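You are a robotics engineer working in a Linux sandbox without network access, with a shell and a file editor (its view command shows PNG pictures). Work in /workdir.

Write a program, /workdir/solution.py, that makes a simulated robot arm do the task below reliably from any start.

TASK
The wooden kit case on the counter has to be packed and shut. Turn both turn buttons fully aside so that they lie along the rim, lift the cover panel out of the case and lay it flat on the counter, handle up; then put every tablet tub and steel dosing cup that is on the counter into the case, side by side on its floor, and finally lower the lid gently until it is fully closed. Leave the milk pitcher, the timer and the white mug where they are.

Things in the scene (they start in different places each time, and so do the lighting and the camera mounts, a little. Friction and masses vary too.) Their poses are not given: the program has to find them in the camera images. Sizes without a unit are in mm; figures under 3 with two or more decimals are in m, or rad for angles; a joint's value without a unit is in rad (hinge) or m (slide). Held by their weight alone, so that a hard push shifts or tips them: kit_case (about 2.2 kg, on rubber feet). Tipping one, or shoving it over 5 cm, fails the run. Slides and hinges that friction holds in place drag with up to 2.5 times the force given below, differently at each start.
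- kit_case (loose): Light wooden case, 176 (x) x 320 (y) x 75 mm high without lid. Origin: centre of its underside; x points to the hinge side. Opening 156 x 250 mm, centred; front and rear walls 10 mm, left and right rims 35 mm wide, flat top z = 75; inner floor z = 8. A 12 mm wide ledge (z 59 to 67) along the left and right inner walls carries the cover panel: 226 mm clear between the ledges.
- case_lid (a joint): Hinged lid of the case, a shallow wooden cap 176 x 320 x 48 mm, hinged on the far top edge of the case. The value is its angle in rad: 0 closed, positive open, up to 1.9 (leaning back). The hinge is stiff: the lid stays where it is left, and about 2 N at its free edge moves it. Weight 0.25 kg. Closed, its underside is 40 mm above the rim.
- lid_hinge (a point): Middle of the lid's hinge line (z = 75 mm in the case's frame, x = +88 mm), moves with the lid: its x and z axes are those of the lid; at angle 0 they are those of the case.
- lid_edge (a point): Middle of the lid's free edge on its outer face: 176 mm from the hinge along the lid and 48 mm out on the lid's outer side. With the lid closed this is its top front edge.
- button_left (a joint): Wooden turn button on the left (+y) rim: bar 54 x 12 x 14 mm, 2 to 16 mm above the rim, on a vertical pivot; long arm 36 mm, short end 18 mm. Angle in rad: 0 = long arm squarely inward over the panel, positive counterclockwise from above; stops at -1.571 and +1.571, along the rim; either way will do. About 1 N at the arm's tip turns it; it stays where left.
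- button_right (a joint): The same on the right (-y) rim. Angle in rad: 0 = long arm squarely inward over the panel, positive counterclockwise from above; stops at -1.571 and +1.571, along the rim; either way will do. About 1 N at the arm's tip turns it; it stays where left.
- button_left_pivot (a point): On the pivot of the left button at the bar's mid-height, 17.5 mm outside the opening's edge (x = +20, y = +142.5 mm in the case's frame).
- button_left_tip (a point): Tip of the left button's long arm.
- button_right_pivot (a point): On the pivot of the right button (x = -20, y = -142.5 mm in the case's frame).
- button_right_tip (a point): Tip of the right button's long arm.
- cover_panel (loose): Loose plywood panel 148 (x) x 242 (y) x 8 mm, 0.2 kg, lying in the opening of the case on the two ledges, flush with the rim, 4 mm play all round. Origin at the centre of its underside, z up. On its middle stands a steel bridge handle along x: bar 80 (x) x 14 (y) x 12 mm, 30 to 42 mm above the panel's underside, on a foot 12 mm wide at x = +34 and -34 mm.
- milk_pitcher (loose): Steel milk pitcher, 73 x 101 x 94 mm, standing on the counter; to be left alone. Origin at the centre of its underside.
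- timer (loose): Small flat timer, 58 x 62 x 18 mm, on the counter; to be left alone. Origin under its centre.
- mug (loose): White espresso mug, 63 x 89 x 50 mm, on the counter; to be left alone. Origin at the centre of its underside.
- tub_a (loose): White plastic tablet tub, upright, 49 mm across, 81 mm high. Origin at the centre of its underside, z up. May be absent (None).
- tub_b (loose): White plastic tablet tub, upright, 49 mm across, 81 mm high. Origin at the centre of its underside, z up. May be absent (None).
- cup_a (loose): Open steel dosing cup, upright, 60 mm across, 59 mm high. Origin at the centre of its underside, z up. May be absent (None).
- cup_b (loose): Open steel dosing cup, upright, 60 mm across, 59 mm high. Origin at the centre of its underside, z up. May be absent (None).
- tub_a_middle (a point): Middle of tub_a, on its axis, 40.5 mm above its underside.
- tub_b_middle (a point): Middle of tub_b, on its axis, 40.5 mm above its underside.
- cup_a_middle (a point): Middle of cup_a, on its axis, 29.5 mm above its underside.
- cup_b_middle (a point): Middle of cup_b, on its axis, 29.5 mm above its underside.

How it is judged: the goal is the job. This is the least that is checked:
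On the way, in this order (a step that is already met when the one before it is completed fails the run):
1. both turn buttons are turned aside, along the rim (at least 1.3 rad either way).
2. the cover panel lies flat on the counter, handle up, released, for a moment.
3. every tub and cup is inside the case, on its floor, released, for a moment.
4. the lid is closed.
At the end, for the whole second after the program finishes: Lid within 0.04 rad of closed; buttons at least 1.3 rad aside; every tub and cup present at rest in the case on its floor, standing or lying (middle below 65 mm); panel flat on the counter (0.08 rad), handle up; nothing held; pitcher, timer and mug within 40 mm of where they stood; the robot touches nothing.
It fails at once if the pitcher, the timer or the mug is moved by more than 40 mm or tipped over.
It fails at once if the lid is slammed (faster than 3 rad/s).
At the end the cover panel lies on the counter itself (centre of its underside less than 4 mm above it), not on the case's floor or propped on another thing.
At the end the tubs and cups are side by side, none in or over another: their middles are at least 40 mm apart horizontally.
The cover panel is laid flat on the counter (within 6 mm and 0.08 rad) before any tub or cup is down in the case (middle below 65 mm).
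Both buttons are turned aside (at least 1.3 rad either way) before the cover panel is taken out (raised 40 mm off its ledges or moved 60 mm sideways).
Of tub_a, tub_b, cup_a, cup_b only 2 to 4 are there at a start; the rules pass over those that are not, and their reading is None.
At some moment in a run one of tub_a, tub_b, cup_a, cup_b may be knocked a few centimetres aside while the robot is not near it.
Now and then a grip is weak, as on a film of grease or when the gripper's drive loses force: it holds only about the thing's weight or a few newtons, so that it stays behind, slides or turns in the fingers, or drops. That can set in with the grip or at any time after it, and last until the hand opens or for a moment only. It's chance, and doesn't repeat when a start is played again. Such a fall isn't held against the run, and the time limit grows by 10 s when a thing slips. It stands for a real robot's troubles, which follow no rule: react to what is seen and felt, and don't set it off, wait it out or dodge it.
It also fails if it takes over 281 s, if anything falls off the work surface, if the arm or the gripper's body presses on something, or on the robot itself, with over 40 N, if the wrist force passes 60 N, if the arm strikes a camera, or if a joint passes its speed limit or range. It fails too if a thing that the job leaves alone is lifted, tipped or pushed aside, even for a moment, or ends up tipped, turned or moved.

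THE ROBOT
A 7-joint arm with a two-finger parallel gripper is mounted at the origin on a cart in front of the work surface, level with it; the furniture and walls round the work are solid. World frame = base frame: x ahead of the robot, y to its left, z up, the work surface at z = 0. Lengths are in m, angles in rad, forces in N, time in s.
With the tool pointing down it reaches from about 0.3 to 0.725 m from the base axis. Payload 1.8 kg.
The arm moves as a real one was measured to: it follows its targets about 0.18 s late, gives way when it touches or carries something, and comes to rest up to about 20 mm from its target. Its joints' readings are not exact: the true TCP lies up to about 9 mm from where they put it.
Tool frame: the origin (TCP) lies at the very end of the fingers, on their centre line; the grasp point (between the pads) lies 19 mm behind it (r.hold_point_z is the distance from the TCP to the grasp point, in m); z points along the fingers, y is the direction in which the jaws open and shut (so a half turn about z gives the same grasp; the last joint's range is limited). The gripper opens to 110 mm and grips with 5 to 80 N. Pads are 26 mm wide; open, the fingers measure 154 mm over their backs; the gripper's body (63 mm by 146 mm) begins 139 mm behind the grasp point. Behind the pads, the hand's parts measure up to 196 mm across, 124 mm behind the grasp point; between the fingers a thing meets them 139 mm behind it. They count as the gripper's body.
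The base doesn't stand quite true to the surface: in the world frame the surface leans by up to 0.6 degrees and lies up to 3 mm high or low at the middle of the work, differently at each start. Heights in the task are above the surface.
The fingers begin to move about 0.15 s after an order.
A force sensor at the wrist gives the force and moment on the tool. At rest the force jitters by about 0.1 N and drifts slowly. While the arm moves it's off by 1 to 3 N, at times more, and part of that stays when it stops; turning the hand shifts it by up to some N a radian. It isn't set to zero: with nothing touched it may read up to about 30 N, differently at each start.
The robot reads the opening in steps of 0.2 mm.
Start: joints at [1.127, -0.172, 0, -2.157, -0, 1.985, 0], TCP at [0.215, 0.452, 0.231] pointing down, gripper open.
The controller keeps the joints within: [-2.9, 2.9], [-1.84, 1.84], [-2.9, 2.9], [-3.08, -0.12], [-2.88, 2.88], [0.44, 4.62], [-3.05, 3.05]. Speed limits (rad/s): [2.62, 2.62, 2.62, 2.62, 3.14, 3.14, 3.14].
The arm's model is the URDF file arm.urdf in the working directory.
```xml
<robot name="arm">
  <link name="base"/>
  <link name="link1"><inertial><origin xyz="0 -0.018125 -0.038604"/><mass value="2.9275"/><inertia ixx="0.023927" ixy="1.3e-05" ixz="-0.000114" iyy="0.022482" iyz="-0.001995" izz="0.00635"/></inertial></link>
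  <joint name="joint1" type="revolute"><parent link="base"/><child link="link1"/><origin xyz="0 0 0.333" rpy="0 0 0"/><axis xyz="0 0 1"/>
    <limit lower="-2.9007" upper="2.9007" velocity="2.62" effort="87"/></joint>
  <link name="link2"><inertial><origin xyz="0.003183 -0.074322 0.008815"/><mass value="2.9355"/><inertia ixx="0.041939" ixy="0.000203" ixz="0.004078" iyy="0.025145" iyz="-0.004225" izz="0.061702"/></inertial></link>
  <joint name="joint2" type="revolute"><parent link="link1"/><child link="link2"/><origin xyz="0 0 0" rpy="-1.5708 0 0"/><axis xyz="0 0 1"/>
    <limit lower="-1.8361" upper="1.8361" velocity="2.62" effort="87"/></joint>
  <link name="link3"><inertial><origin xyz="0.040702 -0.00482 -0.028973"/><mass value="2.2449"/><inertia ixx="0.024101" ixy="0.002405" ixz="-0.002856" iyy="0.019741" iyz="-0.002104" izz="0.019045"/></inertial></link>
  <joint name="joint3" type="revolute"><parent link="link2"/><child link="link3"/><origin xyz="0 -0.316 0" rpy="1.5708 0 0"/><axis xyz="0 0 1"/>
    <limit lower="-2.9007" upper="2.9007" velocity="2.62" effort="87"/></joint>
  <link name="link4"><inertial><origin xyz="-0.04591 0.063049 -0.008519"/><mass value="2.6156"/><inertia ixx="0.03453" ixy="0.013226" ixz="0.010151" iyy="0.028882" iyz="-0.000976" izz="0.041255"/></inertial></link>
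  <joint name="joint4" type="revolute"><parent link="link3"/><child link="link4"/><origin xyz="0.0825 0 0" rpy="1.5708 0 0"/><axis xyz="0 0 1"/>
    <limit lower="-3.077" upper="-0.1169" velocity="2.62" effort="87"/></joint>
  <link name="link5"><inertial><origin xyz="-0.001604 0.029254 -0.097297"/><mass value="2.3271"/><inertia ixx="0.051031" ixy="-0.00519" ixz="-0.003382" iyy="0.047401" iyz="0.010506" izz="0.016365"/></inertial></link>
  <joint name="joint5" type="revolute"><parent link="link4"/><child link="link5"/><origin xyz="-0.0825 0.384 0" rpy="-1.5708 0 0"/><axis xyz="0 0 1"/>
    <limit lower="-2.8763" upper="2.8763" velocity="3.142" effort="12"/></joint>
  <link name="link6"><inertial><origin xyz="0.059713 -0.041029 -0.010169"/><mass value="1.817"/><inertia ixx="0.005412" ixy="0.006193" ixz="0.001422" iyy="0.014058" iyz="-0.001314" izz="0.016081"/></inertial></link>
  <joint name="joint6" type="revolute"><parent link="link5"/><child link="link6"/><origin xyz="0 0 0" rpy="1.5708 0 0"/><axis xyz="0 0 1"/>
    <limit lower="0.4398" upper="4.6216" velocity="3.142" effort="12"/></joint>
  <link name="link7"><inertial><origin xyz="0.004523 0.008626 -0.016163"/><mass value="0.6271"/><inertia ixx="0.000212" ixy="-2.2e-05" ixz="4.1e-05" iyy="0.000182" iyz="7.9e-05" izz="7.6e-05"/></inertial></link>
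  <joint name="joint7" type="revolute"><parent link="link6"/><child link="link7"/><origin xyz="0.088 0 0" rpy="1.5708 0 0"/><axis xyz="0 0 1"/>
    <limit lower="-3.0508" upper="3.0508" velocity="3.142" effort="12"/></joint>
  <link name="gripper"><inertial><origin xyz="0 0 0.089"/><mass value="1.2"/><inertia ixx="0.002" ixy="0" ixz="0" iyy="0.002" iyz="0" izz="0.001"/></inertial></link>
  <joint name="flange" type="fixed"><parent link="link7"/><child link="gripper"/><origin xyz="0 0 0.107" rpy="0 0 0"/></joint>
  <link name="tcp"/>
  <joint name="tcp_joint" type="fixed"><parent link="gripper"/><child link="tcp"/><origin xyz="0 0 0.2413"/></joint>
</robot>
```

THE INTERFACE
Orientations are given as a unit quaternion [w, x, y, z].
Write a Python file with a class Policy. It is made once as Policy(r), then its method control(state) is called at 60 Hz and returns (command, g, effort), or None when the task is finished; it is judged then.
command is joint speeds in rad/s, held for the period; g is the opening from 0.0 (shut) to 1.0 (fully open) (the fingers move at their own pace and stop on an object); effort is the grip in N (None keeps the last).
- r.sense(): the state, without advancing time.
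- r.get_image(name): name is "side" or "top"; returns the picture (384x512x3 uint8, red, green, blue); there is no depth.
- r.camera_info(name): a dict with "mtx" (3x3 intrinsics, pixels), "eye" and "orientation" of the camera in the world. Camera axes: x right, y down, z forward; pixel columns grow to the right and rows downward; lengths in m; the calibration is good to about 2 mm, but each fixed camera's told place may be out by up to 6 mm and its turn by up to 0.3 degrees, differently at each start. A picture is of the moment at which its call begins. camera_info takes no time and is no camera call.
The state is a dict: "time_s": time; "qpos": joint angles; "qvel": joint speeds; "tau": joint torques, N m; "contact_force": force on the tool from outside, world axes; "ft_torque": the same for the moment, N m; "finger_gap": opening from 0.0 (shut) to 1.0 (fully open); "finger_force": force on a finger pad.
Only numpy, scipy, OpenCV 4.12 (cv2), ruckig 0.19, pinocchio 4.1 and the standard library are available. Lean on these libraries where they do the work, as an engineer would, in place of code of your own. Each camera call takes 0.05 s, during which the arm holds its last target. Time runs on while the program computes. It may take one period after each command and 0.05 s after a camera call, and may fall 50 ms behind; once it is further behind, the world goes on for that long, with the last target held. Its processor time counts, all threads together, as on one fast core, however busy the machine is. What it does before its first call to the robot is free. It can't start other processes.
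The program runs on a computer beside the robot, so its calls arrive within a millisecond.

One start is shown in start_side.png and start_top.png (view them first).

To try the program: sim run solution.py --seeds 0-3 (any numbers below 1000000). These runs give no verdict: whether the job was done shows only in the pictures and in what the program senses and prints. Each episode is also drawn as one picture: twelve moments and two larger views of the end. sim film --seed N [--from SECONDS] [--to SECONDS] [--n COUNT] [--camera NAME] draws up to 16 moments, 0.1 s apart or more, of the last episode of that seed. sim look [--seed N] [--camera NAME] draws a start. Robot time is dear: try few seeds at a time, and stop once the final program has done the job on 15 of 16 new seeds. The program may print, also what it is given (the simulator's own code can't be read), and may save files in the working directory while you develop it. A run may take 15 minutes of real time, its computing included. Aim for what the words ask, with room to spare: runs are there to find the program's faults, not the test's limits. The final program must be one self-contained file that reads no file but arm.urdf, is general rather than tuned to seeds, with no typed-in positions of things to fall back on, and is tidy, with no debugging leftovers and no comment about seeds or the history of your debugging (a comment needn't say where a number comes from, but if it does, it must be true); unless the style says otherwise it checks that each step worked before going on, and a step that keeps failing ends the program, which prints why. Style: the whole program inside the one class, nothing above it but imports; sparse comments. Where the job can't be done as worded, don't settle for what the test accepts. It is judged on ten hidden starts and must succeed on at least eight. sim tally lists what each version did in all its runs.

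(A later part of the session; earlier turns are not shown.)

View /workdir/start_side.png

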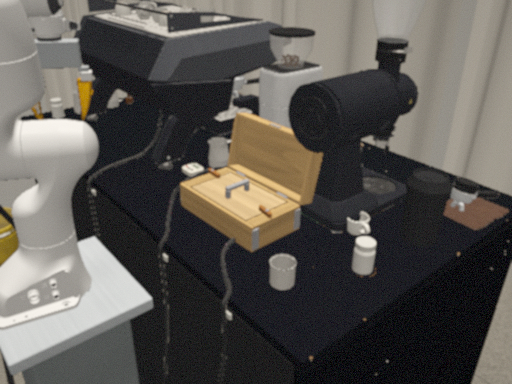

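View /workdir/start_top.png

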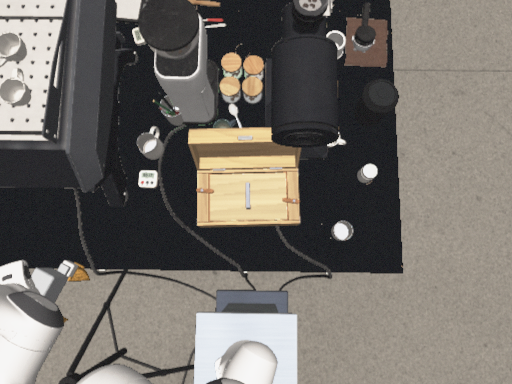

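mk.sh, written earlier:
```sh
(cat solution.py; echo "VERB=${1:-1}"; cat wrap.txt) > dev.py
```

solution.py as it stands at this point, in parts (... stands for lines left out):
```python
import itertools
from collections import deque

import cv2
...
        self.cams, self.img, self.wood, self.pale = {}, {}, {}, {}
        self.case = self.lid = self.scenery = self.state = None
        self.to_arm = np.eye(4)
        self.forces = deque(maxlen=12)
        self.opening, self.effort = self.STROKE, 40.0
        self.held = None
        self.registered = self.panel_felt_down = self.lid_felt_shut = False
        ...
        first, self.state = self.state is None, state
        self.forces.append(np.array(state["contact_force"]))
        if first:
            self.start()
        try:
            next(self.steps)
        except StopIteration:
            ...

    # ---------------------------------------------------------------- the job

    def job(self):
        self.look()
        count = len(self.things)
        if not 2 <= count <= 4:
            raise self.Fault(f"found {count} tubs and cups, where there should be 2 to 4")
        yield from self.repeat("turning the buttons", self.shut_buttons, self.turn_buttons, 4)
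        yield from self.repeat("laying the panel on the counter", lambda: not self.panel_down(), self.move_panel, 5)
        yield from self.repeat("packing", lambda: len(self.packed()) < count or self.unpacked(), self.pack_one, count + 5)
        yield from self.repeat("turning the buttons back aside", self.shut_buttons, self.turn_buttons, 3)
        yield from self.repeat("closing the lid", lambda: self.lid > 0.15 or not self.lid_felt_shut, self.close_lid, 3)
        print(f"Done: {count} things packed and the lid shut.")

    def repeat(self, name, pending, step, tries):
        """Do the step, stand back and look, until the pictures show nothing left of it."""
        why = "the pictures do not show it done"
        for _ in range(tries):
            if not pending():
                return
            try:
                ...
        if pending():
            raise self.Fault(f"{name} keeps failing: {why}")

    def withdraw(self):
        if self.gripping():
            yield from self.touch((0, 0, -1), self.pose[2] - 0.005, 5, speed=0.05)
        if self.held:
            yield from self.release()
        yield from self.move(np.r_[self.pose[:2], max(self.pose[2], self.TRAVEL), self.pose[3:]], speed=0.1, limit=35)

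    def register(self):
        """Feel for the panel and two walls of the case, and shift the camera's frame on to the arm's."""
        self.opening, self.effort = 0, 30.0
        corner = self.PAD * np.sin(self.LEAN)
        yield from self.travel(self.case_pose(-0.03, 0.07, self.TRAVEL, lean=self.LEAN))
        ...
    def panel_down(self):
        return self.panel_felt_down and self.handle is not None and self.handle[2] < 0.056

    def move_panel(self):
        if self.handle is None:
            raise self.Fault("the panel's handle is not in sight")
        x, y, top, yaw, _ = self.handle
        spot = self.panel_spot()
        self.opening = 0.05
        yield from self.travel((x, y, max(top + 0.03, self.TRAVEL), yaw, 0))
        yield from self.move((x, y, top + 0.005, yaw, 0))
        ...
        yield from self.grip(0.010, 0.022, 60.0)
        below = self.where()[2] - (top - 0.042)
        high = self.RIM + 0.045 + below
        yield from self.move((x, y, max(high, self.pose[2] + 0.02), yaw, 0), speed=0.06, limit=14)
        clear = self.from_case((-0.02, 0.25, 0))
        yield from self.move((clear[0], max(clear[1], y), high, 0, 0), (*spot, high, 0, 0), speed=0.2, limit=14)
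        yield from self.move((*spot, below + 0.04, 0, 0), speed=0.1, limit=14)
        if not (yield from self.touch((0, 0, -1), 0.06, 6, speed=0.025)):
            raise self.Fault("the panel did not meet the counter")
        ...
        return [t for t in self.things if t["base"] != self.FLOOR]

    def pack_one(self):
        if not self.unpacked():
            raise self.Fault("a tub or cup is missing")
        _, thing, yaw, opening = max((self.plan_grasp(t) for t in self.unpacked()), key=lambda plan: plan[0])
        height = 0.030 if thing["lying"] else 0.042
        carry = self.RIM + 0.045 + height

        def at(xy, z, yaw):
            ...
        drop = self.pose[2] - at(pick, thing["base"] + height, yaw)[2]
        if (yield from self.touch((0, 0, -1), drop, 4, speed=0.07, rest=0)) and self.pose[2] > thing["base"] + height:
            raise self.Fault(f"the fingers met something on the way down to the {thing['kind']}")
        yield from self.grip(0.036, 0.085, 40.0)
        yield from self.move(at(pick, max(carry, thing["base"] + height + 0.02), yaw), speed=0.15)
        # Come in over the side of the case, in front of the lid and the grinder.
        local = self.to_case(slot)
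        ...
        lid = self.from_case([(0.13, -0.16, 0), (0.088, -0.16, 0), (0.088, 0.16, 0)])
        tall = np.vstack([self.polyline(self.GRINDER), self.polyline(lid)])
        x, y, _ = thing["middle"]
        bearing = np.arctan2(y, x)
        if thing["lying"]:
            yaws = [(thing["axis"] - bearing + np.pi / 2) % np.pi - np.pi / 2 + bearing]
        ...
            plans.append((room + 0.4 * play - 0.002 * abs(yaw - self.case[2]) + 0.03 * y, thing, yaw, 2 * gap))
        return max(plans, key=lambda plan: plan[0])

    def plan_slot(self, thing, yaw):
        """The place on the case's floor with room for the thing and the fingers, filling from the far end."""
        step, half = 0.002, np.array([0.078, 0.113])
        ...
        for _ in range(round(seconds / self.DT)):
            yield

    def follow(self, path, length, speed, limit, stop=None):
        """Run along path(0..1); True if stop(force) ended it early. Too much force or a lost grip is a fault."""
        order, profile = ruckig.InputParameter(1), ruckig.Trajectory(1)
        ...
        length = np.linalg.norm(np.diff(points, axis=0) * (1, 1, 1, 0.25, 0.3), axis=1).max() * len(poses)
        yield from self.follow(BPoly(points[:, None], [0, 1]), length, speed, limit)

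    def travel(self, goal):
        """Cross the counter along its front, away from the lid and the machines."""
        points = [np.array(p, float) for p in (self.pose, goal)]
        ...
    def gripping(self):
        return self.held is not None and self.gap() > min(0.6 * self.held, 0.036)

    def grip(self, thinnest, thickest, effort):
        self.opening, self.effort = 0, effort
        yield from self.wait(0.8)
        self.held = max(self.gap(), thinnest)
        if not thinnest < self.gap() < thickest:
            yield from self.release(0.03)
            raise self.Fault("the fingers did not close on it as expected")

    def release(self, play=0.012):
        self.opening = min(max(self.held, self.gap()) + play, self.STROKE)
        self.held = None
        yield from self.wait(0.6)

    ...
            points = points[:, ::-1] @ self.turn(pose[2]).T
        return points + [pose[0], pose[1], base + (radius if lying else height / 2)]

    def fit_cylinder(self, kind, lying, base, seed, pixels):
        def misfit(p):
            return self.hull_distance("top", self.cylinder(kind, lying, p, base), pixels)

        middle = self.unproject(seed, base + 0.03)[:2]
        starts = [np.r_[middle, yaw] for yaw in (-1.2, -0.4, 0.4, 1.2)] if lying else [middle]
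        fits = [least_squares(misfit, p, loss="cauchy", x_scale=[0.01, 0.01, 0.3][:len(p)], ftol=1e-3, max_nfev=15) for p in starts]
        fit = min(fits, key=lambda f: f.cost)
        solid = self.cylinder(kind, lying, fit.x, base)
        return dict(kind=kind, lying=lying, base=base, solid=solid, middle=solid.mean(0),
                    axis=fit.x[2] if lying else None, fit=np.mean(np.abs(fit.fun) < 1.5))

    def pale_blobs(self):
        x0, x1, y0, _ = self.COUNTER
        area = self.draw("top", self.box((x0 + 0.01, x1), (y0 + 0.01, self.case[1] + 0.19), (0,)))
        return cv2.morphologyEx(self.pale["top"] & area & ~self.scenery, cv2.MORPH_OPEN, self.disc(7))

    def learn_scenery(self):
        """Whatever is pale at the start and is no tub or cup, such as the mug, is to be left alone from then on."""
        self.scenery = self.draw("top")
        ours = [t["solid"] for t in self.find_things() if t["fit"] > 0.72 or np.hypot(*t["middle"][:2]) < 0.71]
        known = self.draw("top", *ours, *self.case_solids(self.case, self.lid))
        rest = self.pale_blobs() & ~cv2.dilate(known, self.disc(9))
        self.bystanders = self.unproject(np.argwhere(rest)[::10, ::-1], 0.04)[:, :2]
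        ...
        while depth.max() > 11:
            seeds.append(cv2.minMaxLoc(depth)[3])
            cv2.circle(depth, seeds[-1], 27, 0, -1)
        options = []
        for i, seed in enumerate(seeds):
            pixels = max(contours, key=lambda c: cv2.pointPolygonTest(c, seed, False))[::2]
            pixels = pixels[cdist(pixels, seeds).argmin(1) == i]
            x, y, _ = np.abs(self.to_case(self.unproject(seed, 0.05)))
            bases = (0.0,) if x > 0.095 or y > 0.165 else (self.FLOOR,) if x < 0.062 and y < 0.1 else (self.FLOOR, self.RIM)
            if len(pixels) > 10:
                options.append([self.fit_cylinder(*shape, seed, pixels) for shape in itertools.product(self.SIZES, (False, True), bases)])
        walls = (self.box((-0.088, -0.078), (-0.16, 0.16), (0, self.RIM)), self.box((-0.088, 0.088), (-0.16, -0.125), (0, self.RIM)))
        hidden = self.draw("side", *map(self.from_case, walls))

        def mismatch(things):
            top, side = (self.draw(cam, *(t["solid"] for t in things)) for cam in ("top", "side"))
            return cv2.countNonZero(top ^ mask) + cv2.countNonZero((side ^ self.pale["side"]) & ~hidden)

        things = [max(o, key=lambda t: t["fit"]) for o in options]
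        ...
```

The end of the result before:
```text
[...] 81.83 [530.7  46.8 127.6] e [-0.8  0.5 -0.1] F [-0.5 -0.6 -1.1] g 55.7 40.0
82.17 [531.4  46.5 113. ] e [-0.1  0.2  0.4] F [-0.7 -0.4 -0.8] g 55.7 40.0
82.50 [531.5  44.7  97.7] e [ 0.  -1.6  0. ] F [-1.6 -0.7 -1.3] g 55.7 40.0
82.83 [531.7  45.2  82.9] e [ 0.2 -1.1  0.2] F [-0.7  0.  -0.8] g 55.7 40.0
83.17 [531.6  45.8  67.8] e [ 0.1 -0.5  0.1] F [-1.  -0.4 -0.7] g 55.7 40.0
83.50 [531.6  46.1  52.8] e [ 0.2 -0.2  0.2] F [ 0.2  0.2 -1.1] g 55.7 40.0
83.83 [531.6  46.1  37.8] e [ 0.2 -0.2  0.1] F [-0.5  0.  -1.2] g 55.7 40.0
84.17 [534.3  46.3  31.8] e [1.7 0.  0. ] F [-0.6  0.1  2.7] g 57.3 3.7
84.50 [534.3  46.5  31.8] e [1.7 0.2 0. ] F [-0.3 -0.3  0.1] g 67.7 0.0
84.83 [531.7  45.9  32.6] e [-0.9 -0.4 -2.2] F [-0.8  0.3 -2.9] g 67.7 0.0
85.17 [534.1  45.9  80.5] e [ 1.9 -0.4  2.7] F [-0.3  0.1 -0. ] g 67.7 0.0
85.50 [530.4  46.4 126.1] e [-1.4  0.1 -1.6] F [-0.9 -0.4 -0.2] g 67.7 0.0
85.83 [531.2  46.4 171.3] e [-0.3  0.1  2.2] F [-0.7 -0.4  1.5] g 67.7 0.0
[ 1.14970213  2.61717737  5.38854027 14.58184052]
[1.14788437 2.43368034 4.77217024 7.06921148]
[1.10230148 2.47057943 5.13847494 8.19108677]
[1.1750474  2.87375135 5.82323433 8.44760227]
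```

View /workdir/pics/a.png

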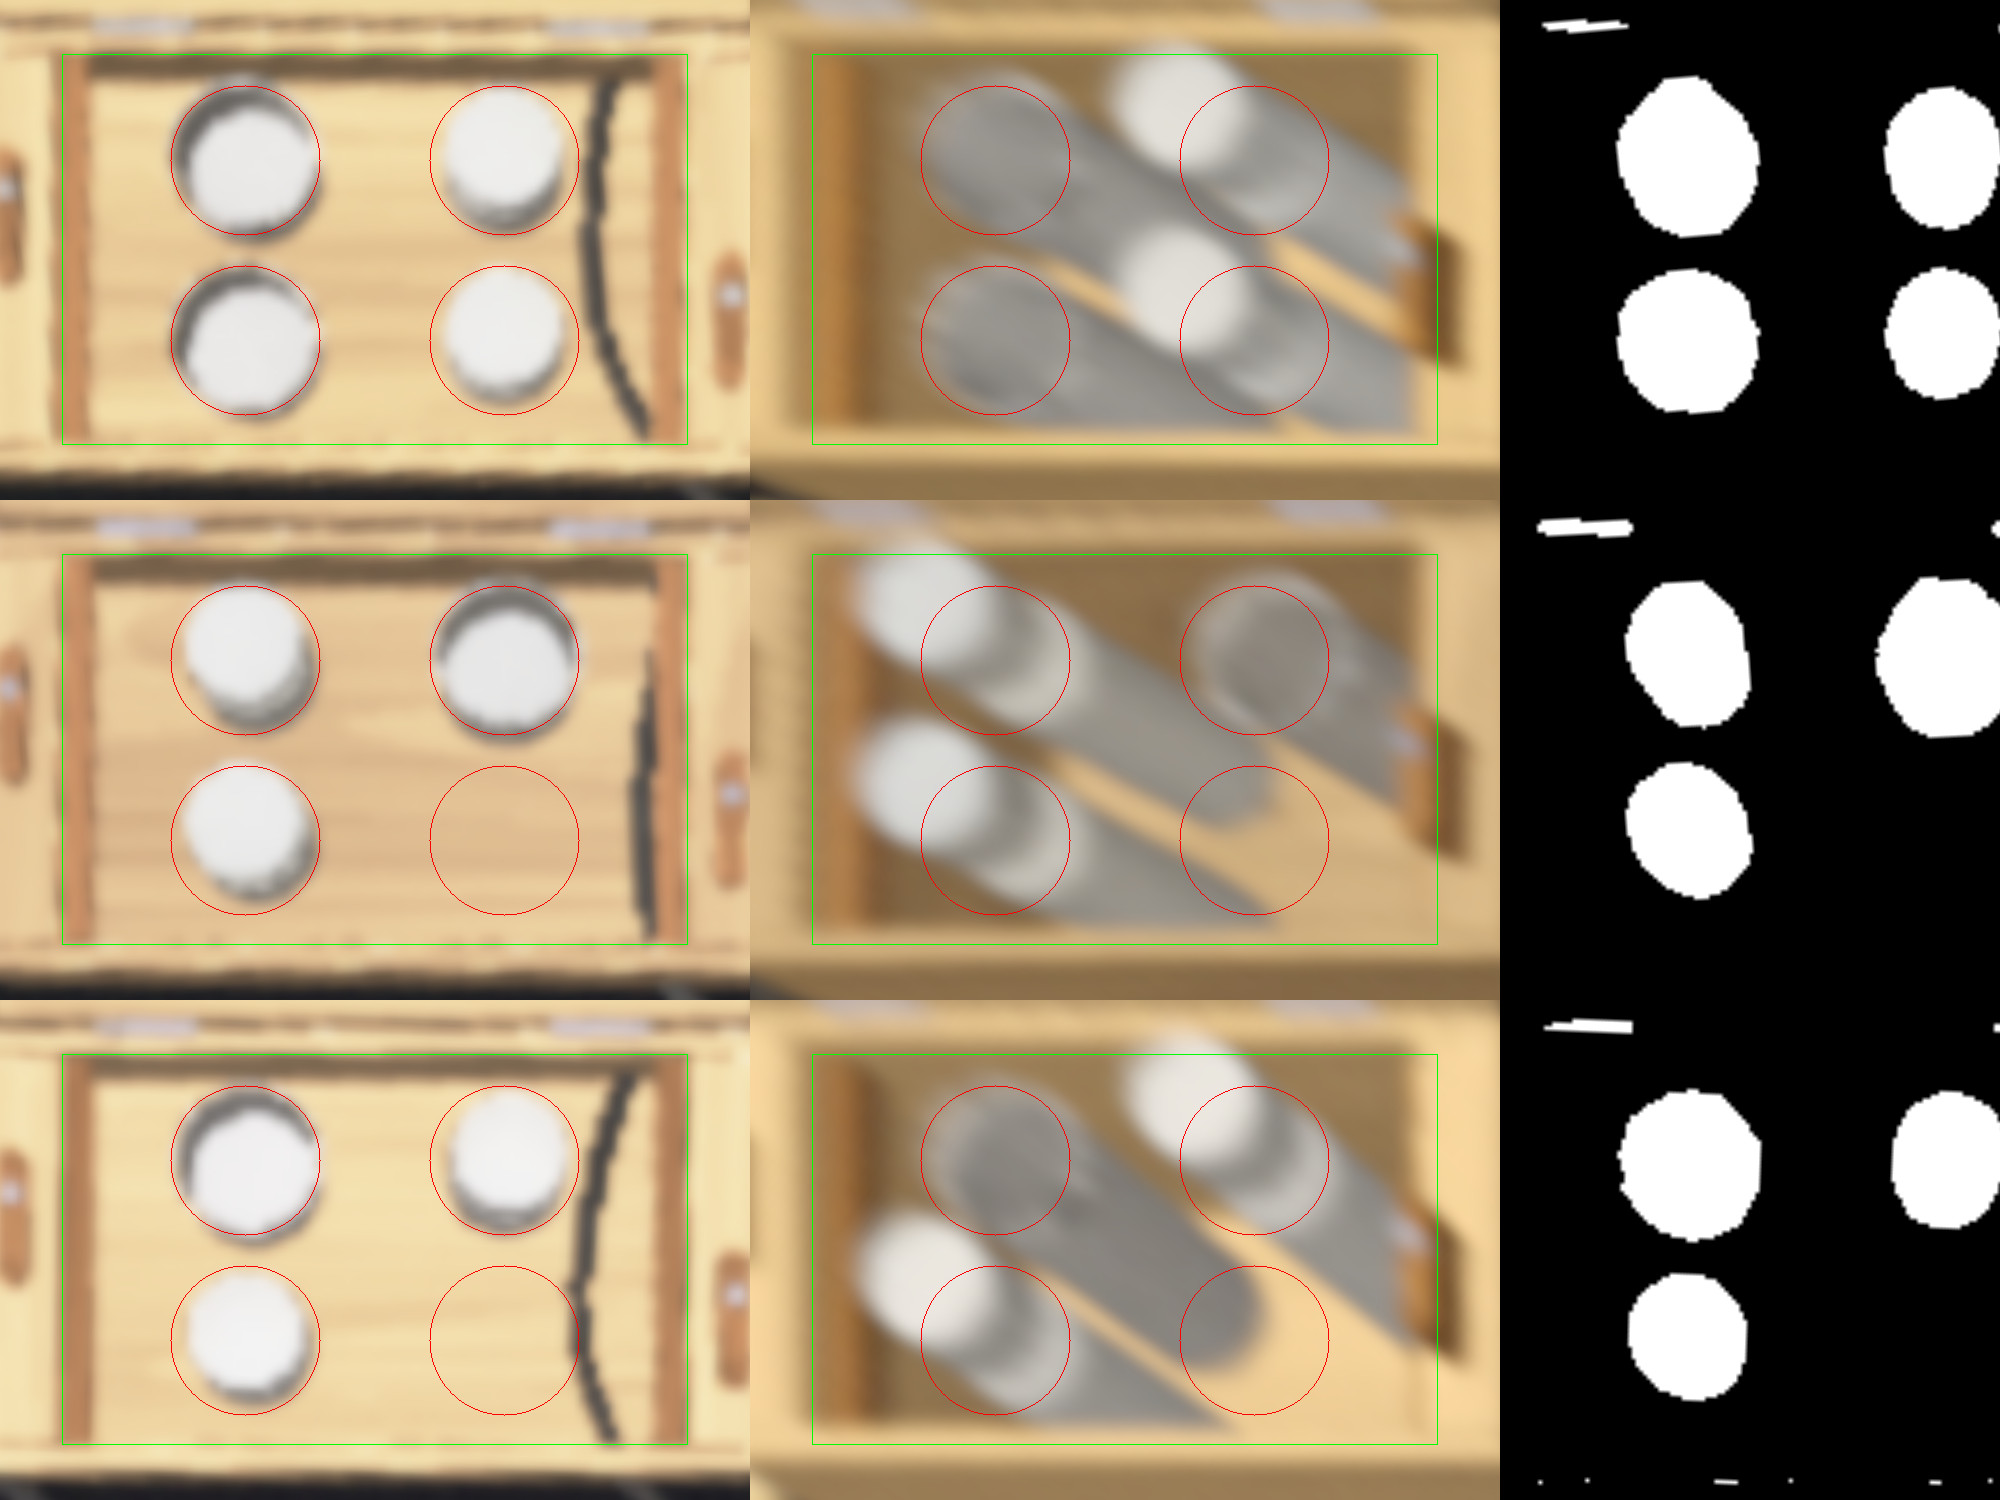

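```bash
cd /workdir; python3 - <<'E'
s=open('solution.py').read()
def rep(a,b):
    global s
    assert s.count(a)==1,a
    s=s.replace(a,b)
def between(a,b,new):
    global s
    i=s.index(a);j=s.index(b,i);s=s[:i]+new+s[j:]
between("    def job(self)","    def repeat",'''    def job(self):
        self.look()
        count = len(self.things)
        if not 2 <= count <= 4:
            raise self.Fault(f"found {count} tubs and cups, where there should be 2 to 4")
        spot = self.panel_spot()
        yield from self.repeat("turning the buttons", self.shut_buttons, self.turn_buttons, 4)
        yield from self.repeat("laying the panel down", lambda: not self.panel_down(), lambda: self.move_panel(spot), 5)
        yield from self.repeat("packing", self.unpacked, self.pack_one, count + 5)
        packed = len(self.packed())
        if packed < count:
            print(f"Nothing is left on the counter, but only {packed} of {count} things can be made out in the case.")
        yield from self.repeat("turning the buttons back aside", self.shut_buttons, self.turn_buttons, 3)
        yield from self.repeat("closing the lid", lambda: self.lid > 0.15 or not self.lid_felt_shut, self.close_lid, 3)
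        print(f"Lid shut on {packed} of {count} things.")

''')
rep("    def move_panel(self):","    def move_panel(self, spot):")
rep("        spot = self.panel_spot()\n        self.opening = 0.05","        self.opening = 0.05")
rep('''        yield from self.move((x, y, max(high, self.pose[2] + 0.02), yaw, 0), speed=0.06, limit=14)
        clear = self.from_case((-0.02, 0.25, 0))
        yield from self.move((clear[0], max(clear[1], y), high, 0, 0), (*spot, high, 0, 0), speed=0.2, limit=14)
''','''        yield from self.move((x, y, max(high, self.pose[2] + 0.02), yaw, 0), speed=0.06, limit=16, firm=True)
        yield from self.move((spot[0] + 0.02, (y + spot[1]) / 2, high, 0, 0), (*spot, high, 0, 0), speed=0.2, limit=14)
''')
rep('''        if not self.unpacked():
            raise self.Fault("a tub or cup is missing")
''','')
rep("carry = self.RIM + 0.045 + height","carry = self.RIM + 0.04 + height")
rep("self.grip(0.036, 0.085, 40.0)","self.grip(0.036, 0.09, 40.0)")
rep("thing[\"base\"] + height + 0.02), yaw), speed=0.15)","thing[\"base\"] + height + 0.02), yaw), speed=0.12, firm=True)")
between('''        bearing = np.arctan2(y, x)''',"    def plan_slot",'''        radius, length = self.SIZES[thing["kind"]]
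        if thing["lying"]:
            # Across the axis, or by the ends, which leaves a tub the better way round for the case.
            ends = 0.006 if thing["kind"] == "tub" else -0.006
            grasps = [(thing["axis"] % (np.pi / 2) + k * np.pi / 2) for k in (-2, -1, 0, 1)]
            grasps = [(yaw, radius, 0) if abs(np.cos(yaw - thing["axis"])) > 0.5 else (yaw, length / 2, ends) for yaw in grasps if -2.3 < yaw < 1.8]
        else:
            grasps = [(yaw, radius, 0) for yaw in np.linspace(-1.9, 1.7, 37)]
        plans = []
        for (yaw, half, bonus), play in itertools.product(grasps, (0.018, 0.009)):
            gap = min(half + play, self.STROKE / 2)
            fingers = self.box((-self.PAD, 0, self.PAD), np.outer((-1, 1), gap + np.array([0, 0.014, 0.028])).ravel(), (0,))
            hand = np.vstack([self.box((-0.03,), np.linspace(-0.08, 0.08, 7), (0,)), (0.01, -0.055, 0)])
            fingers, hand, wrist = ((p @ self.turn(yaw).T)[..., :2] + (x, y) for p in (fingers, hand, np.array([-0.06, 0, 0])))
            room = min(cdist(fingers, low).min(), cdist(hand, tall).min() - 0.04, 0.016)
            stretch = max(0.31 - np.hypot(*wrist), np.hypot(*wrist) - 0.72, 0)
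            plans.append((room - stretch + bonus + 0.4 * play - 0.002 * abs(yaw - self.case[2]) + 0.05 * y, thing, yaw, 2 * gap))
        return max(plans, key=lambda plan: plan[0])

''')
between("    def follow(","    def travel(",'''    def follow(self, path, length, speed, limit, stop=None, firm=False):
        """Run along path(0..1); True if stop(force) ended it early.

        Too much force or a lost grip is a fault, and with firm so is a grip that feels weak.
        """
        length = max(length, 1e-4)
        timer, order, now = ruckig.Ruckig(1, self.DT), ruckig.InputParameter(1), ruckig.OutputParameter(1)
        order.target_position = [length]
        order.max_velocity, order.max_acceleration, order.max_jerk = [speed], [min(0.9, 6 * speed)], [4.0]
        zero = np.mean(self.forces, axis=0)
        settling, slipped = 12, False
        while settling:
            if timer.update(order, now) == ruckig.Result.Finished:
                settling -= 1
            now.pass_to_input(order)
            pose = path(now.new_position[0] / length)
            self.wanted, self.pose = self.inverse(pose), pose
            yield
            if self.held and (not self.gripping() or firm and self.weak()):
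                order.control_interface, slipped = ruckig.ControlInterface.Velocity, True
            force = np.mean(list(self.forces)[-3:], axis=0) - zero
            stopped, blocked = bool(stop and stop(force)), np.linalg.norm(force) > limit
            if stopped or blocked:
                self.pose = np.r_[self.where(), self.pose[3:]]
                self.restart(self.inverse(self.pose))
                break
        if slipped:
            raise self.Fault("the grip is weak" if self.gripping() else "the thing slipped out")
        if blocked:
            raise self.Fault("the hand met something unexpected")
        return stopped

    def move(self, *poses, speed=0.3, limit=22, firm=False):
        """Move to the last pose: straight, or in a Bezier curve bent towards the others."""
        points = np.array([self.pose, *poses], float)
        length = np.linalg.norm(np.diff(points, axis=0) * (1, 1, 1, 0.25, 0.3), axis=1).max() * len(poses)
        yield from self.follow(BPoly(points[:, None], [0, 1]), length, speed, limit, firm=firm)

''')
rep('''    def grip(self, thinnest''','''    def weak(self):
        return max(self.squeezes) < 0.3 * self.effort

    def grip(self, thinnest''')
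rep('''            raise self.Fault("the fingers did not close on it as expected")
''','''            raise self.Fault("the fingers did not close on it as expected")
        if self.weak():
            yield from self.release()
            raise self.Fault("the grip is weak")
''')
rep("        self.forces = deque(maxlen=12)\n","        self.forces, self.squeezes = deque(maxlen=12), deque(maxlen=3)\n")
rep("        if first:\n            self.start()","        self.squeezes.append(state[\"finger_force\"])\n        if first:\n            self.start()")
between("    def withdraw(","    def register",'''    def withdraw(self):
        """Set down whatever is still in the fingers, and rise."""
        if self.gripping():
            with contextlib.suppress(self.Fault):
                yield from self.touch((0, 0, -1), self.pose[2] - 0.005, 4, speed=0.05, rest=0)
        if self.held:
            yield from self.release()
        yield from self.move(np.r_[self.pose[:2], max(self.pose[2], self.TRAVEL), self.pose[3:]], speed=0.1, limit=35)

''')
rep("import itertools\n","import contextlib\nimport itertools\n")
# vision
between("    def fit_cylinder","    def learn_scenery",'''    def fit_cylinder(self, kind, lying, base, seed, pixels):
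        """Fits of one shape to an outline: one if standing, one for each of several directions if lying."""
        def misfit(p):
            return self.hull_distance("top", self.cylinder(kind, lying, p, base), pixels)

        middle = self.unproject(seed, base + 0.03)[:2]
        for start in [np.r_[middle, yaw] for yaw in (-1.2, -0.4, 0.4, 1.2)] if lying else [middle]:
            fit = least_squares(misfit, start, loss="cauchy", x_scale=[0.01, 0.01, 0.3][:len(start)], ftol=1e-3, max_nfev=15)
            solid = self.cylinder(kind, lying, fit.x, base)
            yield dict(kind=kind, lying=lying, base=base, solid=solid, middle=solid.mean(0),
                       axis=fit.x[2] if lying else None, fit=np.mean(np.abs(fit.fun) < 1.5))

    def search_area(self):
        x0, x1, y0, _ = self.COUNTER
        return self.draw("top", self.box((x0 + 0.01, x1), (y0 + 0.01, self.case[1] + 0.19), (0,))) & ~self.scenery

    def pale_blobs(self):
        mask = cv2.morphologyEx(self.pale["top"] & self.search_area(), cv2.MORPH_OPEN, self.disc(7))
        # Edge pixels against wood take its tint.
        return mask | cv2.dilate(mask, self.disc(3)) & self.wood["top"]

''')
rep('''        options = []
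        for i, seed''','''        options, area = [], self.search_area()
        inner = cv2.erode(area, self.disc(5))
        for i, seed''')
rep("pixels = pixels[cdist(pixels, seeds).argmin(1) == i]","pixels = pixels[(cdist(pixels, seeds).argmin(1) == i) & (inner[pixels[:, 1], pixels[:, 0]] > 0)]")
rep("                options.append([self.fit_cylinder(*shape, seed, pixels) for shape in itertools.product(self.SIZES, (False, True), bases)])",
"""                shapes = itertools.product(self.SIZES, (False, True), bases)
                options.append([fit for shape in shapes for fit in self.fit_cylinder(*shape, seed, pixels)])""")
rep("cv2.countNonZero(top ^ mask)","cv2.countNonZero((top ^ mask) & area)")
open('solution.py','w').write(s)
E
cat > tv3.py <<'E'
from off import *
import os
for i in sys.argv[1:]:
    r,P=make(i);print(i)
    while os.path.exists(f'data/i{i}_{r.n}_top.png'):
        t=time.process_time();P.look();print('  %.1f'%(time.process_time()-t),'; '.join(f"{t['kind']}{'-LYING %.2f'%t['axis'] if t['lying'] else ''} b{t['base']} {(P.to_case(t['middle']) if t['base'] else t['middle'])[:2]} {t['fit']:.2f}"+('' if t['base']==.008 else ' y%.1f'%P.plan_grasp(t)[2]) for t in P.things));r.n+=1
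E
OMP_NUM_THREADS=1 python3 tv3.py 27418 37219 60695 22657; OMP_NUM_THREADS=1 python3 tv2.py | grep -v '^  ' | awk '{print $1}' | tr '\n' ' '; OMP_NUM_THREADS=1 python3 tv2.py | grep -c -E 'False'
cat > inj.txt <<'E'

Dev=Policy
class Policy(Dev):
    plan=None
    def grip(s,*a):
        if s.plan is None:
            g=np.random.default_rng(int(s.id)); s.plan={0:g.uniform(1.7,3.4),2:g.uniform(1.5,3.6),4:g.uniform(2.0,4.0),6:g.uniform(2.4,4.2)}; s.ng=0
        yield from super().grip(*a)
        if s.ng in s.plan: s.drop=s.state['time_s']+s.plan[s.ng]
        s.ng+=1
    drop=1e9
    def control(s,st):
        o=super().control(st)
        if o is not None and s.drop<st['time_s']<s.drop+.3 and s.held:
            if st['time_s']<s.drop+.017: s.p('INJECT',s.to_case(s.where()))
            return o[0],min((s.held+.006)/.11,1),o[2]
        return o
    def close_lid(s): raise KeyboardInterrupt
    def repeat(s,name,*a):
        if 'lid' not in name: yield from super().repeat(name,*a)
E
sh mk.sh 0; cat dev.py inj.txt > devinj.py; sim run devinj.py --seeds 5-8 | grep -v WARN
```

```text
27418
  0.4 cup b0.0 [ 0.594 -0.374] 0.92 y-0.1; cup b0.0 [ 0.517 -0.317] 0.97 y-0.1; tub b0.0 [ 0.388 -0.29 ] 1.00 y-0.1; tub b0.0 [ 0.453 -0.385] 1.00 y0.0
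  0.4 cup b0.0 [ 0.594 -0.374] 0.92 y-0.1; cup b0.0 [ 0.517 -0.317] 0.98 y-0.1; tub b0.0 [ 0.32  -0.279] 1.00 y-0.1; tub b0.0 [ 0.453 -0.385] 1.00 y0.0
  0.5 cup b0.0 [ 0.594 -0.374] 0.92 y-0.1; cup b0.0 [ 0.517 -0.317] 0.95 y-0.1; tub b0.0 [ 0.32  -0.279] 1.00 y-0.1; tub b0.0 [ 0.453 -0.385] 1.00 y0.0
  0.5 cup b0.0 [ 0.594 -0.374] 0.92 y-0.1; cup b0.0 [ 0.517 -0.317] 0.95 y-0.1; tub b0.0 [ 0.453 -0.385] 1.00 y0.0; tub b0.008 [0.038 0.053] 0.96
  0.4 cup b0.0 [ 0.594 -0.374] 0.92 y-0.1; cup b0.008 [-0.033  0.052] 0.78; tub b0.0 [ 0.453 -0.385] 1.00 y-0.1; tub b0.008 [0.038 0.053] 0.94
  0.4 cup b0.008 [ 0.039 -0.052] 0.87; cup b0.008 [-0.033  0.052] 0.76; tub b0.0 [ 0.453 -0.385] 1.00 y-0.1; tub b0.008 [0.038 0.053] 0.96
  0.4 cup b0.008 [ 0.039 -0.052] 0.91; cup b0.008 [-0.033  0.052] 0.74; tub b0.008 [-0.034 -0.051] 0.98; tub b0.008 [0.038 0.053] 0.94
  0.2 
  0.2 
  0.2 
37219
  0.3 cup b0.0 [ 0.527 -0.302] 0.98 y0.0; tub b0.0 [ 0.466 -0.392] 1.00 y0.0
  0.3 cup b0.0 [ 0.488 -0.244] 0.95 y0.0; tub b0.0 [ 0.466 -0.392] 1.00 y0.0
  0.3 cup b0.0 [ 0.489 -0.244] 0.97 y0.0; tub b0.0 [ 0.466 -0.392] 1.00 y0.0
  0.3 tub b0.008 [0.036 0.051] 0.64; tub b0.0 [ 0.466 -0.392] 1.00 y0.0
  0.3 tub b0.008 [0.036 0.05 ] 0.66; tub b0.008 [-0.034  0.051] 0.91
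  0.2 
60695
  0.4 cup b0.0 [ 0.395 -0.303] 0.93 y-0.1; cup b0.0 [ 0.512 -0.305] 0.97 y0.2; tub b0.0 [ 0.469 -0.379] 1.00 y0.2; tub b0.0 [ 0.598 -0.38 ] 0.96 y-0.1
  0.4 cup b0.0 [ 0.395 -0.303] 0.93 y-0.1; cup b0.0 [ 0.512 -0.305] 0.97 y0.2; tub b0.0 [ 0.469 -0.379] 1.00 y0.2; tub b0.0 [ 0.598 -0.38 ] 0.93 y-0.1
  0.4 cup b0.0 [ 0.367 -0.268] 0.90 y-0.1; cup b0.0 [ 0.512 -0.305] 0.97 y0.2; tub b0.0 [ 0.469 -0.38 ] 1.00 y0.3; tub b0.0 [ 0.598 -0.38 ] 0.93 y-0.1
  0.4 cup b0.0 [ 0.511 -0.305] 0.95 y0.2; cup b0.008 [0.042 0.053] 0.80; tub b0.0 [ 0.469 -0.38 ] 1.00 y0.3; tub b0.0 [ 0.598 -0.38 ] 0.93 y-0.1
  0.4 cup b0.0 [ 0.511 -0.295] 0.97 y0.2; cup b0.008 [0.042 0.054] 0.79; tub b0.0 [ 0.469 -0.379] 1.00 y0.3; tub b0.0 [ 0.598 -0.38 ] 0.93 y-0.1
  0.4 cup b0.008 [-0.033  0.053] 0.79; cup b0.008 [0.042 0.053] 0.77; tub b0.0 [ 0.469 -0.38 ] 1.00 y-0.1; tub b0.0 [ 0.598 -0.38 ] 0.93 y-0.1
  0.4 cup b0.008 [-0.035  0.052] 0.70; cup b0.008 [0.041 0.053] 0.81; tub b0.0 [ 0.598 -0.38 ] 0.93 y-0.1; tub b0.008 [ 0.039 -0.051] 0.96
  0.4 cup b0.008 [-0.033  0.053] 0.79; cup b0.008 [0.042 0.053] 0.79; tub b0.008 [ 0.039 -0.051] 0.96; tub b0.008 [-0.032 -0.051] 0.94
  0.2 
22657
  0.3 cup b0.0 [ 0.452 -0.379] 0.97 y-0.1; tub b0.0 [ 0.394 -0.298] 0.94 y-0.1; tub b0.0 [ 0.569 -0.372] 0.96 y-0.1
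  0.4 cup b0.0 [ 0.452 -0.379] 1.00 y-0.1; tub b0.0 [ 0.394 -0.298] 0.94 y-0.1; tub b0.0 [ 0.569 -0.372] 0.98 y-0.1
  0.4 cup b0.0 [ 0.452 -0.379] 0.97 y-0.1; tub b0.0 [ 0.394 -0.298] 0.94 y-0.1; tub b0.0 [ 0.569 -0.372] 0.98 y-0.1
  0.3 cup b0.0 [ 0.452 -0.379] 0.97 y-0.1; tub b0.0 [ 0.569 -0.372] 0.96 y-0.1; tub b0.008 [0.041 0.052] 1.00
  0.3 cup b0.0 [ 0.452 -0.379] 1.00 y-0.1; tub b0.008 [-0.031  0.051] 1.00; tub b0.008 [0.041 0.052] 1.00
  0.3 cup b0.008 [ 0.041 -0.053] 0.96; tub b0.008 [-0.031  0.051] 1.00; tub b0.008 [0.041 0.052] 1.00
  0.2 
0.79 0.62 0.54 0.59 0.75 0.73 0.53 0.64 0.61 0.68 0.69 0.67 1.01 0.7 0.73 0.55 0.73 0.55 0.55 0.52 0.56 0.48 0.53 0.78 70
seed 5: ran (179.86 s, 4.61 s of it while the program computed)
  peaks (forces smoothed over 0.04 s; joint_speed as a share of its limit): {'wrist_N': 16.04, 'joint_speed': 0.39}
  printed:
    id 78133
    0.0 look 0 [ 0.514  0.035 -0.069] lid 1.657 btn 0.21 0.15 h [ 0.511  0.035  0.108 -0.059  0.   ] | cup b0.0 [ 0.47  -0.399] 0.93; cup b0.0 [ 0.392 -0.303] 1.00; tub b0.0 [ 0.5   -0.299] 1.00; tub b0.0 [ 0.57 -0.37] 1.00
    12.1 frame [0.    0.    0.002] twist 0.0000 slope 0.0091
    30.1 frame [ 0.005 -0.001  0.002] twist -0.0001 slope 0.0091
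    51.0 look 1 [ 0.514  0.035 -0.068] lid 1.658 btn -1.56 1.53 h [ 0.511  0.035  0.108 -0.063  0.   ] | cup b0.0 [ 0.47  -0.399] 0.93; cup b0.0 [ 0.392 -0.303] 1.00; tub b0.0 [ 0.5   -0.298] 1.00; tub b0.0 [ 0.57 -0.37] 1.00
    60.0 INJECT [-0.085  0.125  0.134]
    61 s, laying the panel down: the thing slipped out
    64.6 look 2 [ 0.514  0.035 -0.068] lid 1.660 btn -1.56 1.53 h [ 0.362  0.214  0.042 -0.212  0.   ] | cup b0.0 [ 0.487 -0.438] 0.96; cup b0.0 [ 0.392 -0.303] 1.00; tub b0.0 [ 0.5   -0.298] 1.00; tub b0.0 [ 0.57 -0.37] 1.00
    82.2 look 3 [ 0.514  0.035 -0.069] lid 1.659 btn -1.55 1.54 h [ 0.38   0.368  0.044 -0.013  0.   ] | cup b0.0 [ 0.487 -0.438] 0.96; cup b0.0 [ 0.392 -0.303] 1.00; tub b0.0 [ 0.5   -0.299] 1.00; tub b0.0 [ 0.57 -0.37] 1.00
    82.2   slot [0.036 0.051] tub yaw -0.10
    92.4 INJECT [ 0.002 -0.258  0.138]
    94 s, packing: the thing slipped out
    98.1 look 4 [ 0.514  0.036 -0.069] lid 1.658 btn -1.54 1.54 h [ 0.38   0.368  0.044 -0.018  0.   ] | cup b0.0 [ 0.487 -0.438] 0.96; cup b0.0 [ 0.392 -0.303] 1.00; tub b0.0 [ 0.498 -0.151] 0.96; tub b0.0 [ 0.57 -0.37] 1.00
    98.1   slot [0.036 0.051] tub yaw -0.10
    103 s, packing: the fingers met something on the way down to the tub
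    108.1 look 5 [ 0.514  0.035 -0.069] lid 1.658 btn -1.54 1.42 h [ 0.38   0.368  0.044 -0.014  0.   ] | cup b0.0 [ 0.487 -0.438] 0.96; cup b0.0 [ 0.392 -0.303] 1.00; tub b0.0 [ 0.498 -0.151] 0.94; tub b0.0 [ 0.57 -0.37] 1.00
    108.1   slot [0.036 0.051] tub yaw -0.10
    113 s, packing: the fingers met something on the way down to the tub
    118.1 look 6 [ 0.514  0.035 -0.069] lid 1.658 btn -1.55 1.41 h [ 0.38   0.368  0.044 -0.018  0.   ] | cup b0.0 [ 0.487 -0.438] 0.96; cup b0.0 [ 0.392 -0.303] 1.00; tub b0.0 [ 0.498 -0.15 ] 0.96; tub b0.0 [ 0.57 -0.37] 1.00
    118.1   slot [0.036 0.051] tub yaw -0.10
    123 s, packing: the fingers met something on the way down to the tub
    128.1 look 7 [ 0.514  0.035 -0.068] lid 1.657 btn -1.55 1.41 h [ 0.38   0.368  0.044 -0.014  0.   ] | cup b0.0 [ 0.487 -0.438] 0.96; cup b0.0 [ 0.392 -0.303] 1.00; tub b0.0 [ 0.498 -0.151] 0.96; tub b0.0 [ 0.57 -0.37] 1.00
    128.1   slot [0.036 0.051] tub yaw -0.10
    134 s, packing: the fingers met something on the way down to the tub
    138.2 look 8 [ 0.514  0.036 -0.069] lid 1.658 btn -1.54 1.41 h [ 0.38   0.368  0.044 -0.013  0.   ] | cup b0.0 [ 0.487 -0.438] 0.96; cup b0.0 [ 0.392 -0.303] 1.00; tub b0.0 [ 0.498 -0.151] 0.96; tub b0.0 [ 0.57 -0.37] 1.00
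    138.2   slot [0.036 0.051] tub yaw -0.10
    143 s, packing: the fingers met something on the way down to the tub
    148.1 look 9 [ 0.514  0.036 -0.069] lid 1.658 btn -1.54 1.41 h [ 0.38   0.368  0.044 -0.013  0.   ] | cup b0.0 [ 0.487 -0.438] 0.96; cup b0.0 [ 0.392 -0.303] 1.00; tub b0.0 [ 0.498 -0.151] 0.96; tub b0.0 [ 0.57 -0.37] 1.00
    148.1   slot [0.036 0.051] tub yaw -0.10
    153 s, packing: the fingers met something on the way down to the tub
    158.0 look 10 [ 0.514  0.036 -0.069] lid 1.658 btn -1.54 1.40 h [ 0.38   0.368  0.044 -0.018  0.   ] | cup b0.0 [ 0.487 -0.438] 0.98; cup b0.0 [ 0.392 -0.303] 1.00; tub b0.0 [ 0.498 -0.151] 0.92; tub b0.0 [ 0.57 -0.37] 1.00
    158.0   slot [0.036 0.051] tub yaw -0.10
    163 s, packing: the fingers met something on the way down to the tub
    167.9 look 11 [ 0.514  0.036 -0.068] lid 1.658 btn -1.54 1.40 h [ 0.38   0.368  0.044 -0.014  0.   ] | cup b0.0 [ 0.487 -0.438] 0.96; cup b0.0 [ 0.392 -0.303] 1.00; tub b0.0 [ 0.498 -0.151] 0.92; tub b0.0 [ 0.57 -0.37] 1.00
    167.9   slot [0.036 0.051] tub yaw -0.10
    173 s, packing: the fingers met something on the way down to the tub
    177.9 look 12 [ 0.514  0.036 -0.069] lid 1.658 btn -1.54 1.36 h [ 0.38   0.368  0.044 -0.018  0.   ] | cup b0.0 [ 0.487 -0.438] 0.96; cup b0.0 [ 0.392 -0.303] 1.00; tub b0.0 [ 0.498 -0.151] 0.96; tub b0.0 [ 0.57 -0.37] 1.00
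    Stopped: packing keeps failing: the fingers met something on the way down to the tub
seed 6: ran (163.75 s, 2.43 s of it while the program computed)
  peaks (forces smoothed over 0.04 s; joint_speed as a share of its limit): {'wrist_N': 14.95, 'joint_speed': 0.39}
  printed:
    id 54794
    0.0 look 0 [ 0.496  0.004 -0.034] lid 1.812 btn -0.19 -0.31 h [ 0.498  0.004  0.108 -0.029  0.   ] | cup b0.0 [ 0.588 -0.371] 0.85; tub b0.0 [ 0.412 -0.317] 1.00; tub b0.0 [ 0.514 -0.298] 0.98
    11.7 frame [0.    0.    0.006] twist 0.0000 slope 0.0021
    29.9 frame [ 0.008 -0.001  0.006] twist -0.0086 slope 0.0021
    51.1 look 1 [ 0.496  0.004 -0.035] lid 1.813 btn -1.54 1.58 h [ 0.498  0.004  0.108 -0.029  0.   ] | cup b0.0 [ 0.588 -0.371] 0.90; tub b0.0 [ 0.427 -0.253] 0.94; tub b0.0 [ 0.514 -0.298] 0.98
    60.0 INJECT [-0.063  0.12   0.134]
    61 s, laying the panel down: the thing slipped out
    64.7 look 2 [ 0.495  0.004 -0.033] lid 1.822 btn -1.55 1.57 h [ 0.338  0.188  0.042 -0.257  0.   ] | cup b0.0 [ 0.588 -0.371] 0.89; tub b0.0 [ 0.427 -0.253] 0.98; tub b0.0 [ 0.514 -0.298] 0.98
    82.6 look 3 [ 0.496  0.004 -0.034] lid 1.819 btn -1.54 1.57 h [ 0.375  0.368  0.042 -0.     0.   ] | cup b0.0 [ 0.588 -0.371] 0.90; tub b0.0 [ 0.427 -0.252] 0.94; tub b0.0 [ 0.514 -0.298] 0.98
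    82.6   slot [0.036 0.051] tub yaw 0.00
    93.3 INJECT [-0.007 -0.152  0.139]
    99 s, packing: the hand met something unexpected
    105.0 look 4 [ 0.496  0.003 -0.034] lid 1.818 btn -1.55 1.56 h [ 0.375  0.368  0.042 -0.     0.   ] | cup b0.0 [ 0.589 -0.371] 0.90; tub b0.0 [ 0.514 -0.298] 0.98; tub b0.008 [ 0.006 -0.089] 1.00
    105.0   slot [0.036 0.051] tub yaw 0.00
    125.1 look 5 [ 0.496  0.003 -0.033] lid 1.818 btn -1.56 1.55 h [ 0.375  0.368  0.042 -0.001  0.   ] | cup b0.0 [ 0.588 -0.371] 0.90; tub b0.008 [ 0.006 -0.088] 0.98; tub b0.008 [0.038 0.051] 0.98
    125.1   slot [-0.036  0.051] cup yaw 0.00
    135.7 INJECT [ 0.009 -0.241  0.138]
    137 s, packing: the thing slipped out
    141.3 look 6 [ 0.496  0.003 -0.034] lid 1.817 btn -1.55 1.55 h [0.375 0.368 0.042 0.001 0.   ] | cup-LYING b0.0 [ 0.43 -0.28] 1.00; tub b0.008 [ 0.006 -0.089] 1.00; tub b0.008 [0.038 0.05 ] 1.00
    141.3   slot [-0.036  0.051] cup yaw 1.29
    161.9 look 7 [ 0.496  0.004 -0.034] lid 1.817 btn -1.55 1.56 h [0.375 0.368 0.042 0.001 0.   ] | cup-LYING b0.008 [-0.036  0.05 ] 0.90; tub b0.008 [ 0.006 -0.089] 0.98; tub b0.008 [0.037 0.05 ] 1.00
    Lid shut on 3 of 3 things.
seed 7: ran (153.72 s, 1.66 s of it while the program computed)
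  peaks (forces smoothed over 0.04 s; joint_speed as a share of its limit): {'wrist_N': 9.83, 'joint_speed': 0.39}
  printed:
    id 65476
    0.0 look 0 [ 0.502  0.041 -0.078] lid 1.805 btn -0.08 -0.05 h [ 0.499  0.042  0.108 -0.079  0.   ] | cup b0.0 [ 0.531 -0.311] 1.00; tub b0.0 [ 0.572 -0.39 ] 1.00
    11.5 frame [0.    0.    0.004] twist 0.0000 slope 0.0092
    29.4 frame [0.006 0.    0.004] twist -0.0084 slope 0.0092
    50.0 look 1 [ 0.502  0.041 -0.078] lid 1.805 btn -1.56 1.53 h [ 0.499  0.042  0.108 -0.079  0.   ] | cup b0.0 [ 0.531 -0.311] 1.00; tub b0.0 [ 0.521 -0.415] 1.00
    59.2 INJECT [-0.116  0.195  0.135]
    60 s, laying the panel down: the thing slipped out
    63.7 look 2 [ 0.502  0.041 -0.077] lid 1.807 btn -1.56 1.53 h [ 0.385  0.31   0.08  -0.051  0.   ] | cup b0.0 [ 0.531 -0.311] 1.00; tub b0.0 [ 0.521 -0.415] 1.00
    79.5 look 3 [ 0.502  0.041 -0.077] lid 1.806 btn -1.55 1.54 h [0.376 0.364 0.044 0.011 0.   ] | cup b0.0 [ 0.531 -0.311] 1.00; tub b0.0 [ 0.521 -0.415] 1.00
    79.5   slot [0.036 0.051] cup yaw 0.40
    88.9 INJECT [ 0.044 -0.322  0.137]
    90 s, packing: the thing slipped out
    94.8 look 4 [ 0.502  0.041 -0.077] lid 1.806 btn -1.56 1.54 h [0.376 0.364 0.044 0.011 0.   ] | cup-LYING b0.0 [ 0.485 -0.33 ] 1.00; tub b0.0 [ 0.521 -0.415] 1.00
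    94.8   slot [0.036 0.051] cup yaw 1.36
    115.8 look 5 [ 0.502  0.041 -0.077] lid 1.807 btn -1.55 1.54 h [0.376 0.364 0.044 0.011 0.   ] | cup-LYING b0.008 [0.032 0.051] 0.91; tub b0.0 [ 0.521 -0.415] 1.00
    115.8   slot [-0.036  0.051] tub yaw -0.10
    126.8 INJECT [-0.021 -0.221  0.138]
    128 s, packing: the thing slipped out
    132.2 look 6 [ 0.502  0.042 -0.078] lid 1.807 btn -1.54 1.50 h [0.376 0.364 0.044 0.011 0.   ] | cup-LYING b0.008 [0.032 0.051] 0.90; tub b0.0 [ 0.454 -0.156] 1.00
    132.2   slot [-0.036  0.051] tub yaw 1.30
    151.9 look 7 [ 0.502  0.041 -0.077] lid 1.807 btn -1.55 1.48 h [0.376 0.364 0.044 0.011 0.   ] | cup-LYING b0.008 [0.032 0.051] 0.90; tub b0.008 [-0.039  0.052] 0.96
    Lid shut on 2 of 2 things.
seed 8: ran (170.29 s, 2.64 s of it while the program computed)
  peaks (forces smoothed over 0.04 s; joint_speed as a share of its limit): {'wrist_N': 9.42, 'joint_speed': 0.39}
  printed:
    id 26691
    0.0 look 0 [0.485 0.045 0.09 ] lid 1.685 btn -0.04 -0.13 h [0.485 0.046 0.108 0.092 0.   ] | cup b0.0 [ 0.393 -0.316] 0.92; tub b0.0 [ 0.458 -0.408] 1.00; tub b0.0 [ 0.579 -0.395] 1.00
    11.9 frame [0.    0.    0.003] twist 0.0000 slope -0.0000
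    29.7 frame [0.006 0.004 0.003] twist -0.0095 slope -0.0000
    50.4 look 1 [0.485 0.045 0.088] lid 1.685 btn -1.56 1.54 h [0.486 0.046 0.108 0.088 0.   ] | cup b0.0 [ 0.399 -0.243] 0.95; tub b0.0 [ 0.458 -0.408] 1.00; tub b0.0 [ 0.579 -0.395] 1.00
    59.9 INJECT [-0.083  0.267  0.134]
    61 s, laying the panel down: the thing slipped out
    64.0 look 2 [0.485 0.045 0.089] lid 1.686 btn -1.56 1.54 h [0.373 0.36  0.04  0.002 0.   ] | cup b0.0 [ 0.399 -0.243] 0.95; tub b0.0 [ 0.458 -0.408] 1.00; tub b0.0 [ 0.579 -0.395] 1.00
    80.6 look 3 [0.485 0.045 0.09 ] lid 1.686 btn -1.56 1.54 h [0.37  0.357 0.04  0.008 0.   ] | cup b0.0 [ 0.399 -0.243] 0.98; tub b0.0 [ 0.458 -0.408] 1.00; tub b0.0 [ 0.579 -0.395] 1.00
    80.6   slot [0.036 0.051] cup yaw 0.10
    89.8 INJECT [-0.097 -0.273  0.137]
    91 s, packing: the thing slipped out
    95.6 look 4 [0.485 0.045 0.089] lid 1.686 btn -1.56 1.55 h [0.37  0.357 0.04  0.008 0.   ] | cup-LYING b0.0 [ 0.47  -0.302] 1.00; tub b0.0 [ 0.458 -0.408] 1.00; tub b0.0 [ 0.579 -0.395] 1.00
    95.6   slot [0.036 0.051] cup yaw -1.09
    116.4 look 5 [0.485 0.045 0.089] lid 1.685 btn -1.56 1.54 h [0.37  0.357 0.04  0.003 0.   ] | cup b0.008 [0.044 0.051] 0.54; tub b0.0 [ 0.458 -0.408] 1.00; tub b0.0 [ 0.579 -0.395] 1.00
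    116.4   slot [-0.036  0.051] tub yaw 0.10
    126.8 INJECT [ 0.003 -0.318  0.137]
    128 s, packing: the thing slipped out
    132.4 look 6 [0.485 0.045 0.089] lid 1.686 btn -1.56 1.54 h [0.37  0.357 0.04  0.007 0.   ] | cup b0.008 [0.043 0.053] 0.63; tub-LYING b0.0 [ 0.473 -0.218] 0.97; tub b0.0 [ 0.458 -0.408] 1.00
    132.4   slot [-0.036  0.043] tub yaw 0.03
    152.3 look 7 [0.485 0.046 0.088] lid 1.685 btn -1.55 1.55 h [ 0.448  0.086  0.056 -1.487  0.05 ] | tub-LYING b0.008 [0.034 0.051] 0.61; tub b0.0 [ 0.458 -0.408] 1.00; tub-LYING b0.008 [-0.03   0.044] 0.71
    152.3   slot [ 0.036 -0.053] tub yaw 0.10
    163.6 INJECT [ 0.021 -0.115  0.138]
    164 s, packing: the thing slipped out
    168.4 look 8 [0.485 0.045 0.089] lid 1.685 btn -1.56 1.54 h [ 0.426  0.085  0.062 -1.482  0.05 ] | cup-LYING b0.008 [0.041 0.088] 0.56; tub-LYING b0.008 [0.026 0.011] 0.73; tub-LYING b0.008 [-0.054  0.045] 0.60
    Lid shut on 3 of 3 things.
seed 5 drawn, picture: /workdir/pics/film_37_5.png
seed 6 drawn, picture: /workdir/pics/film_37_6.png
seed 7 drawn, picture: /workdir/pics/film_37_7.png
seed 8 drawn, picture: /workdir/pics/film_37_8.png
4 run
```

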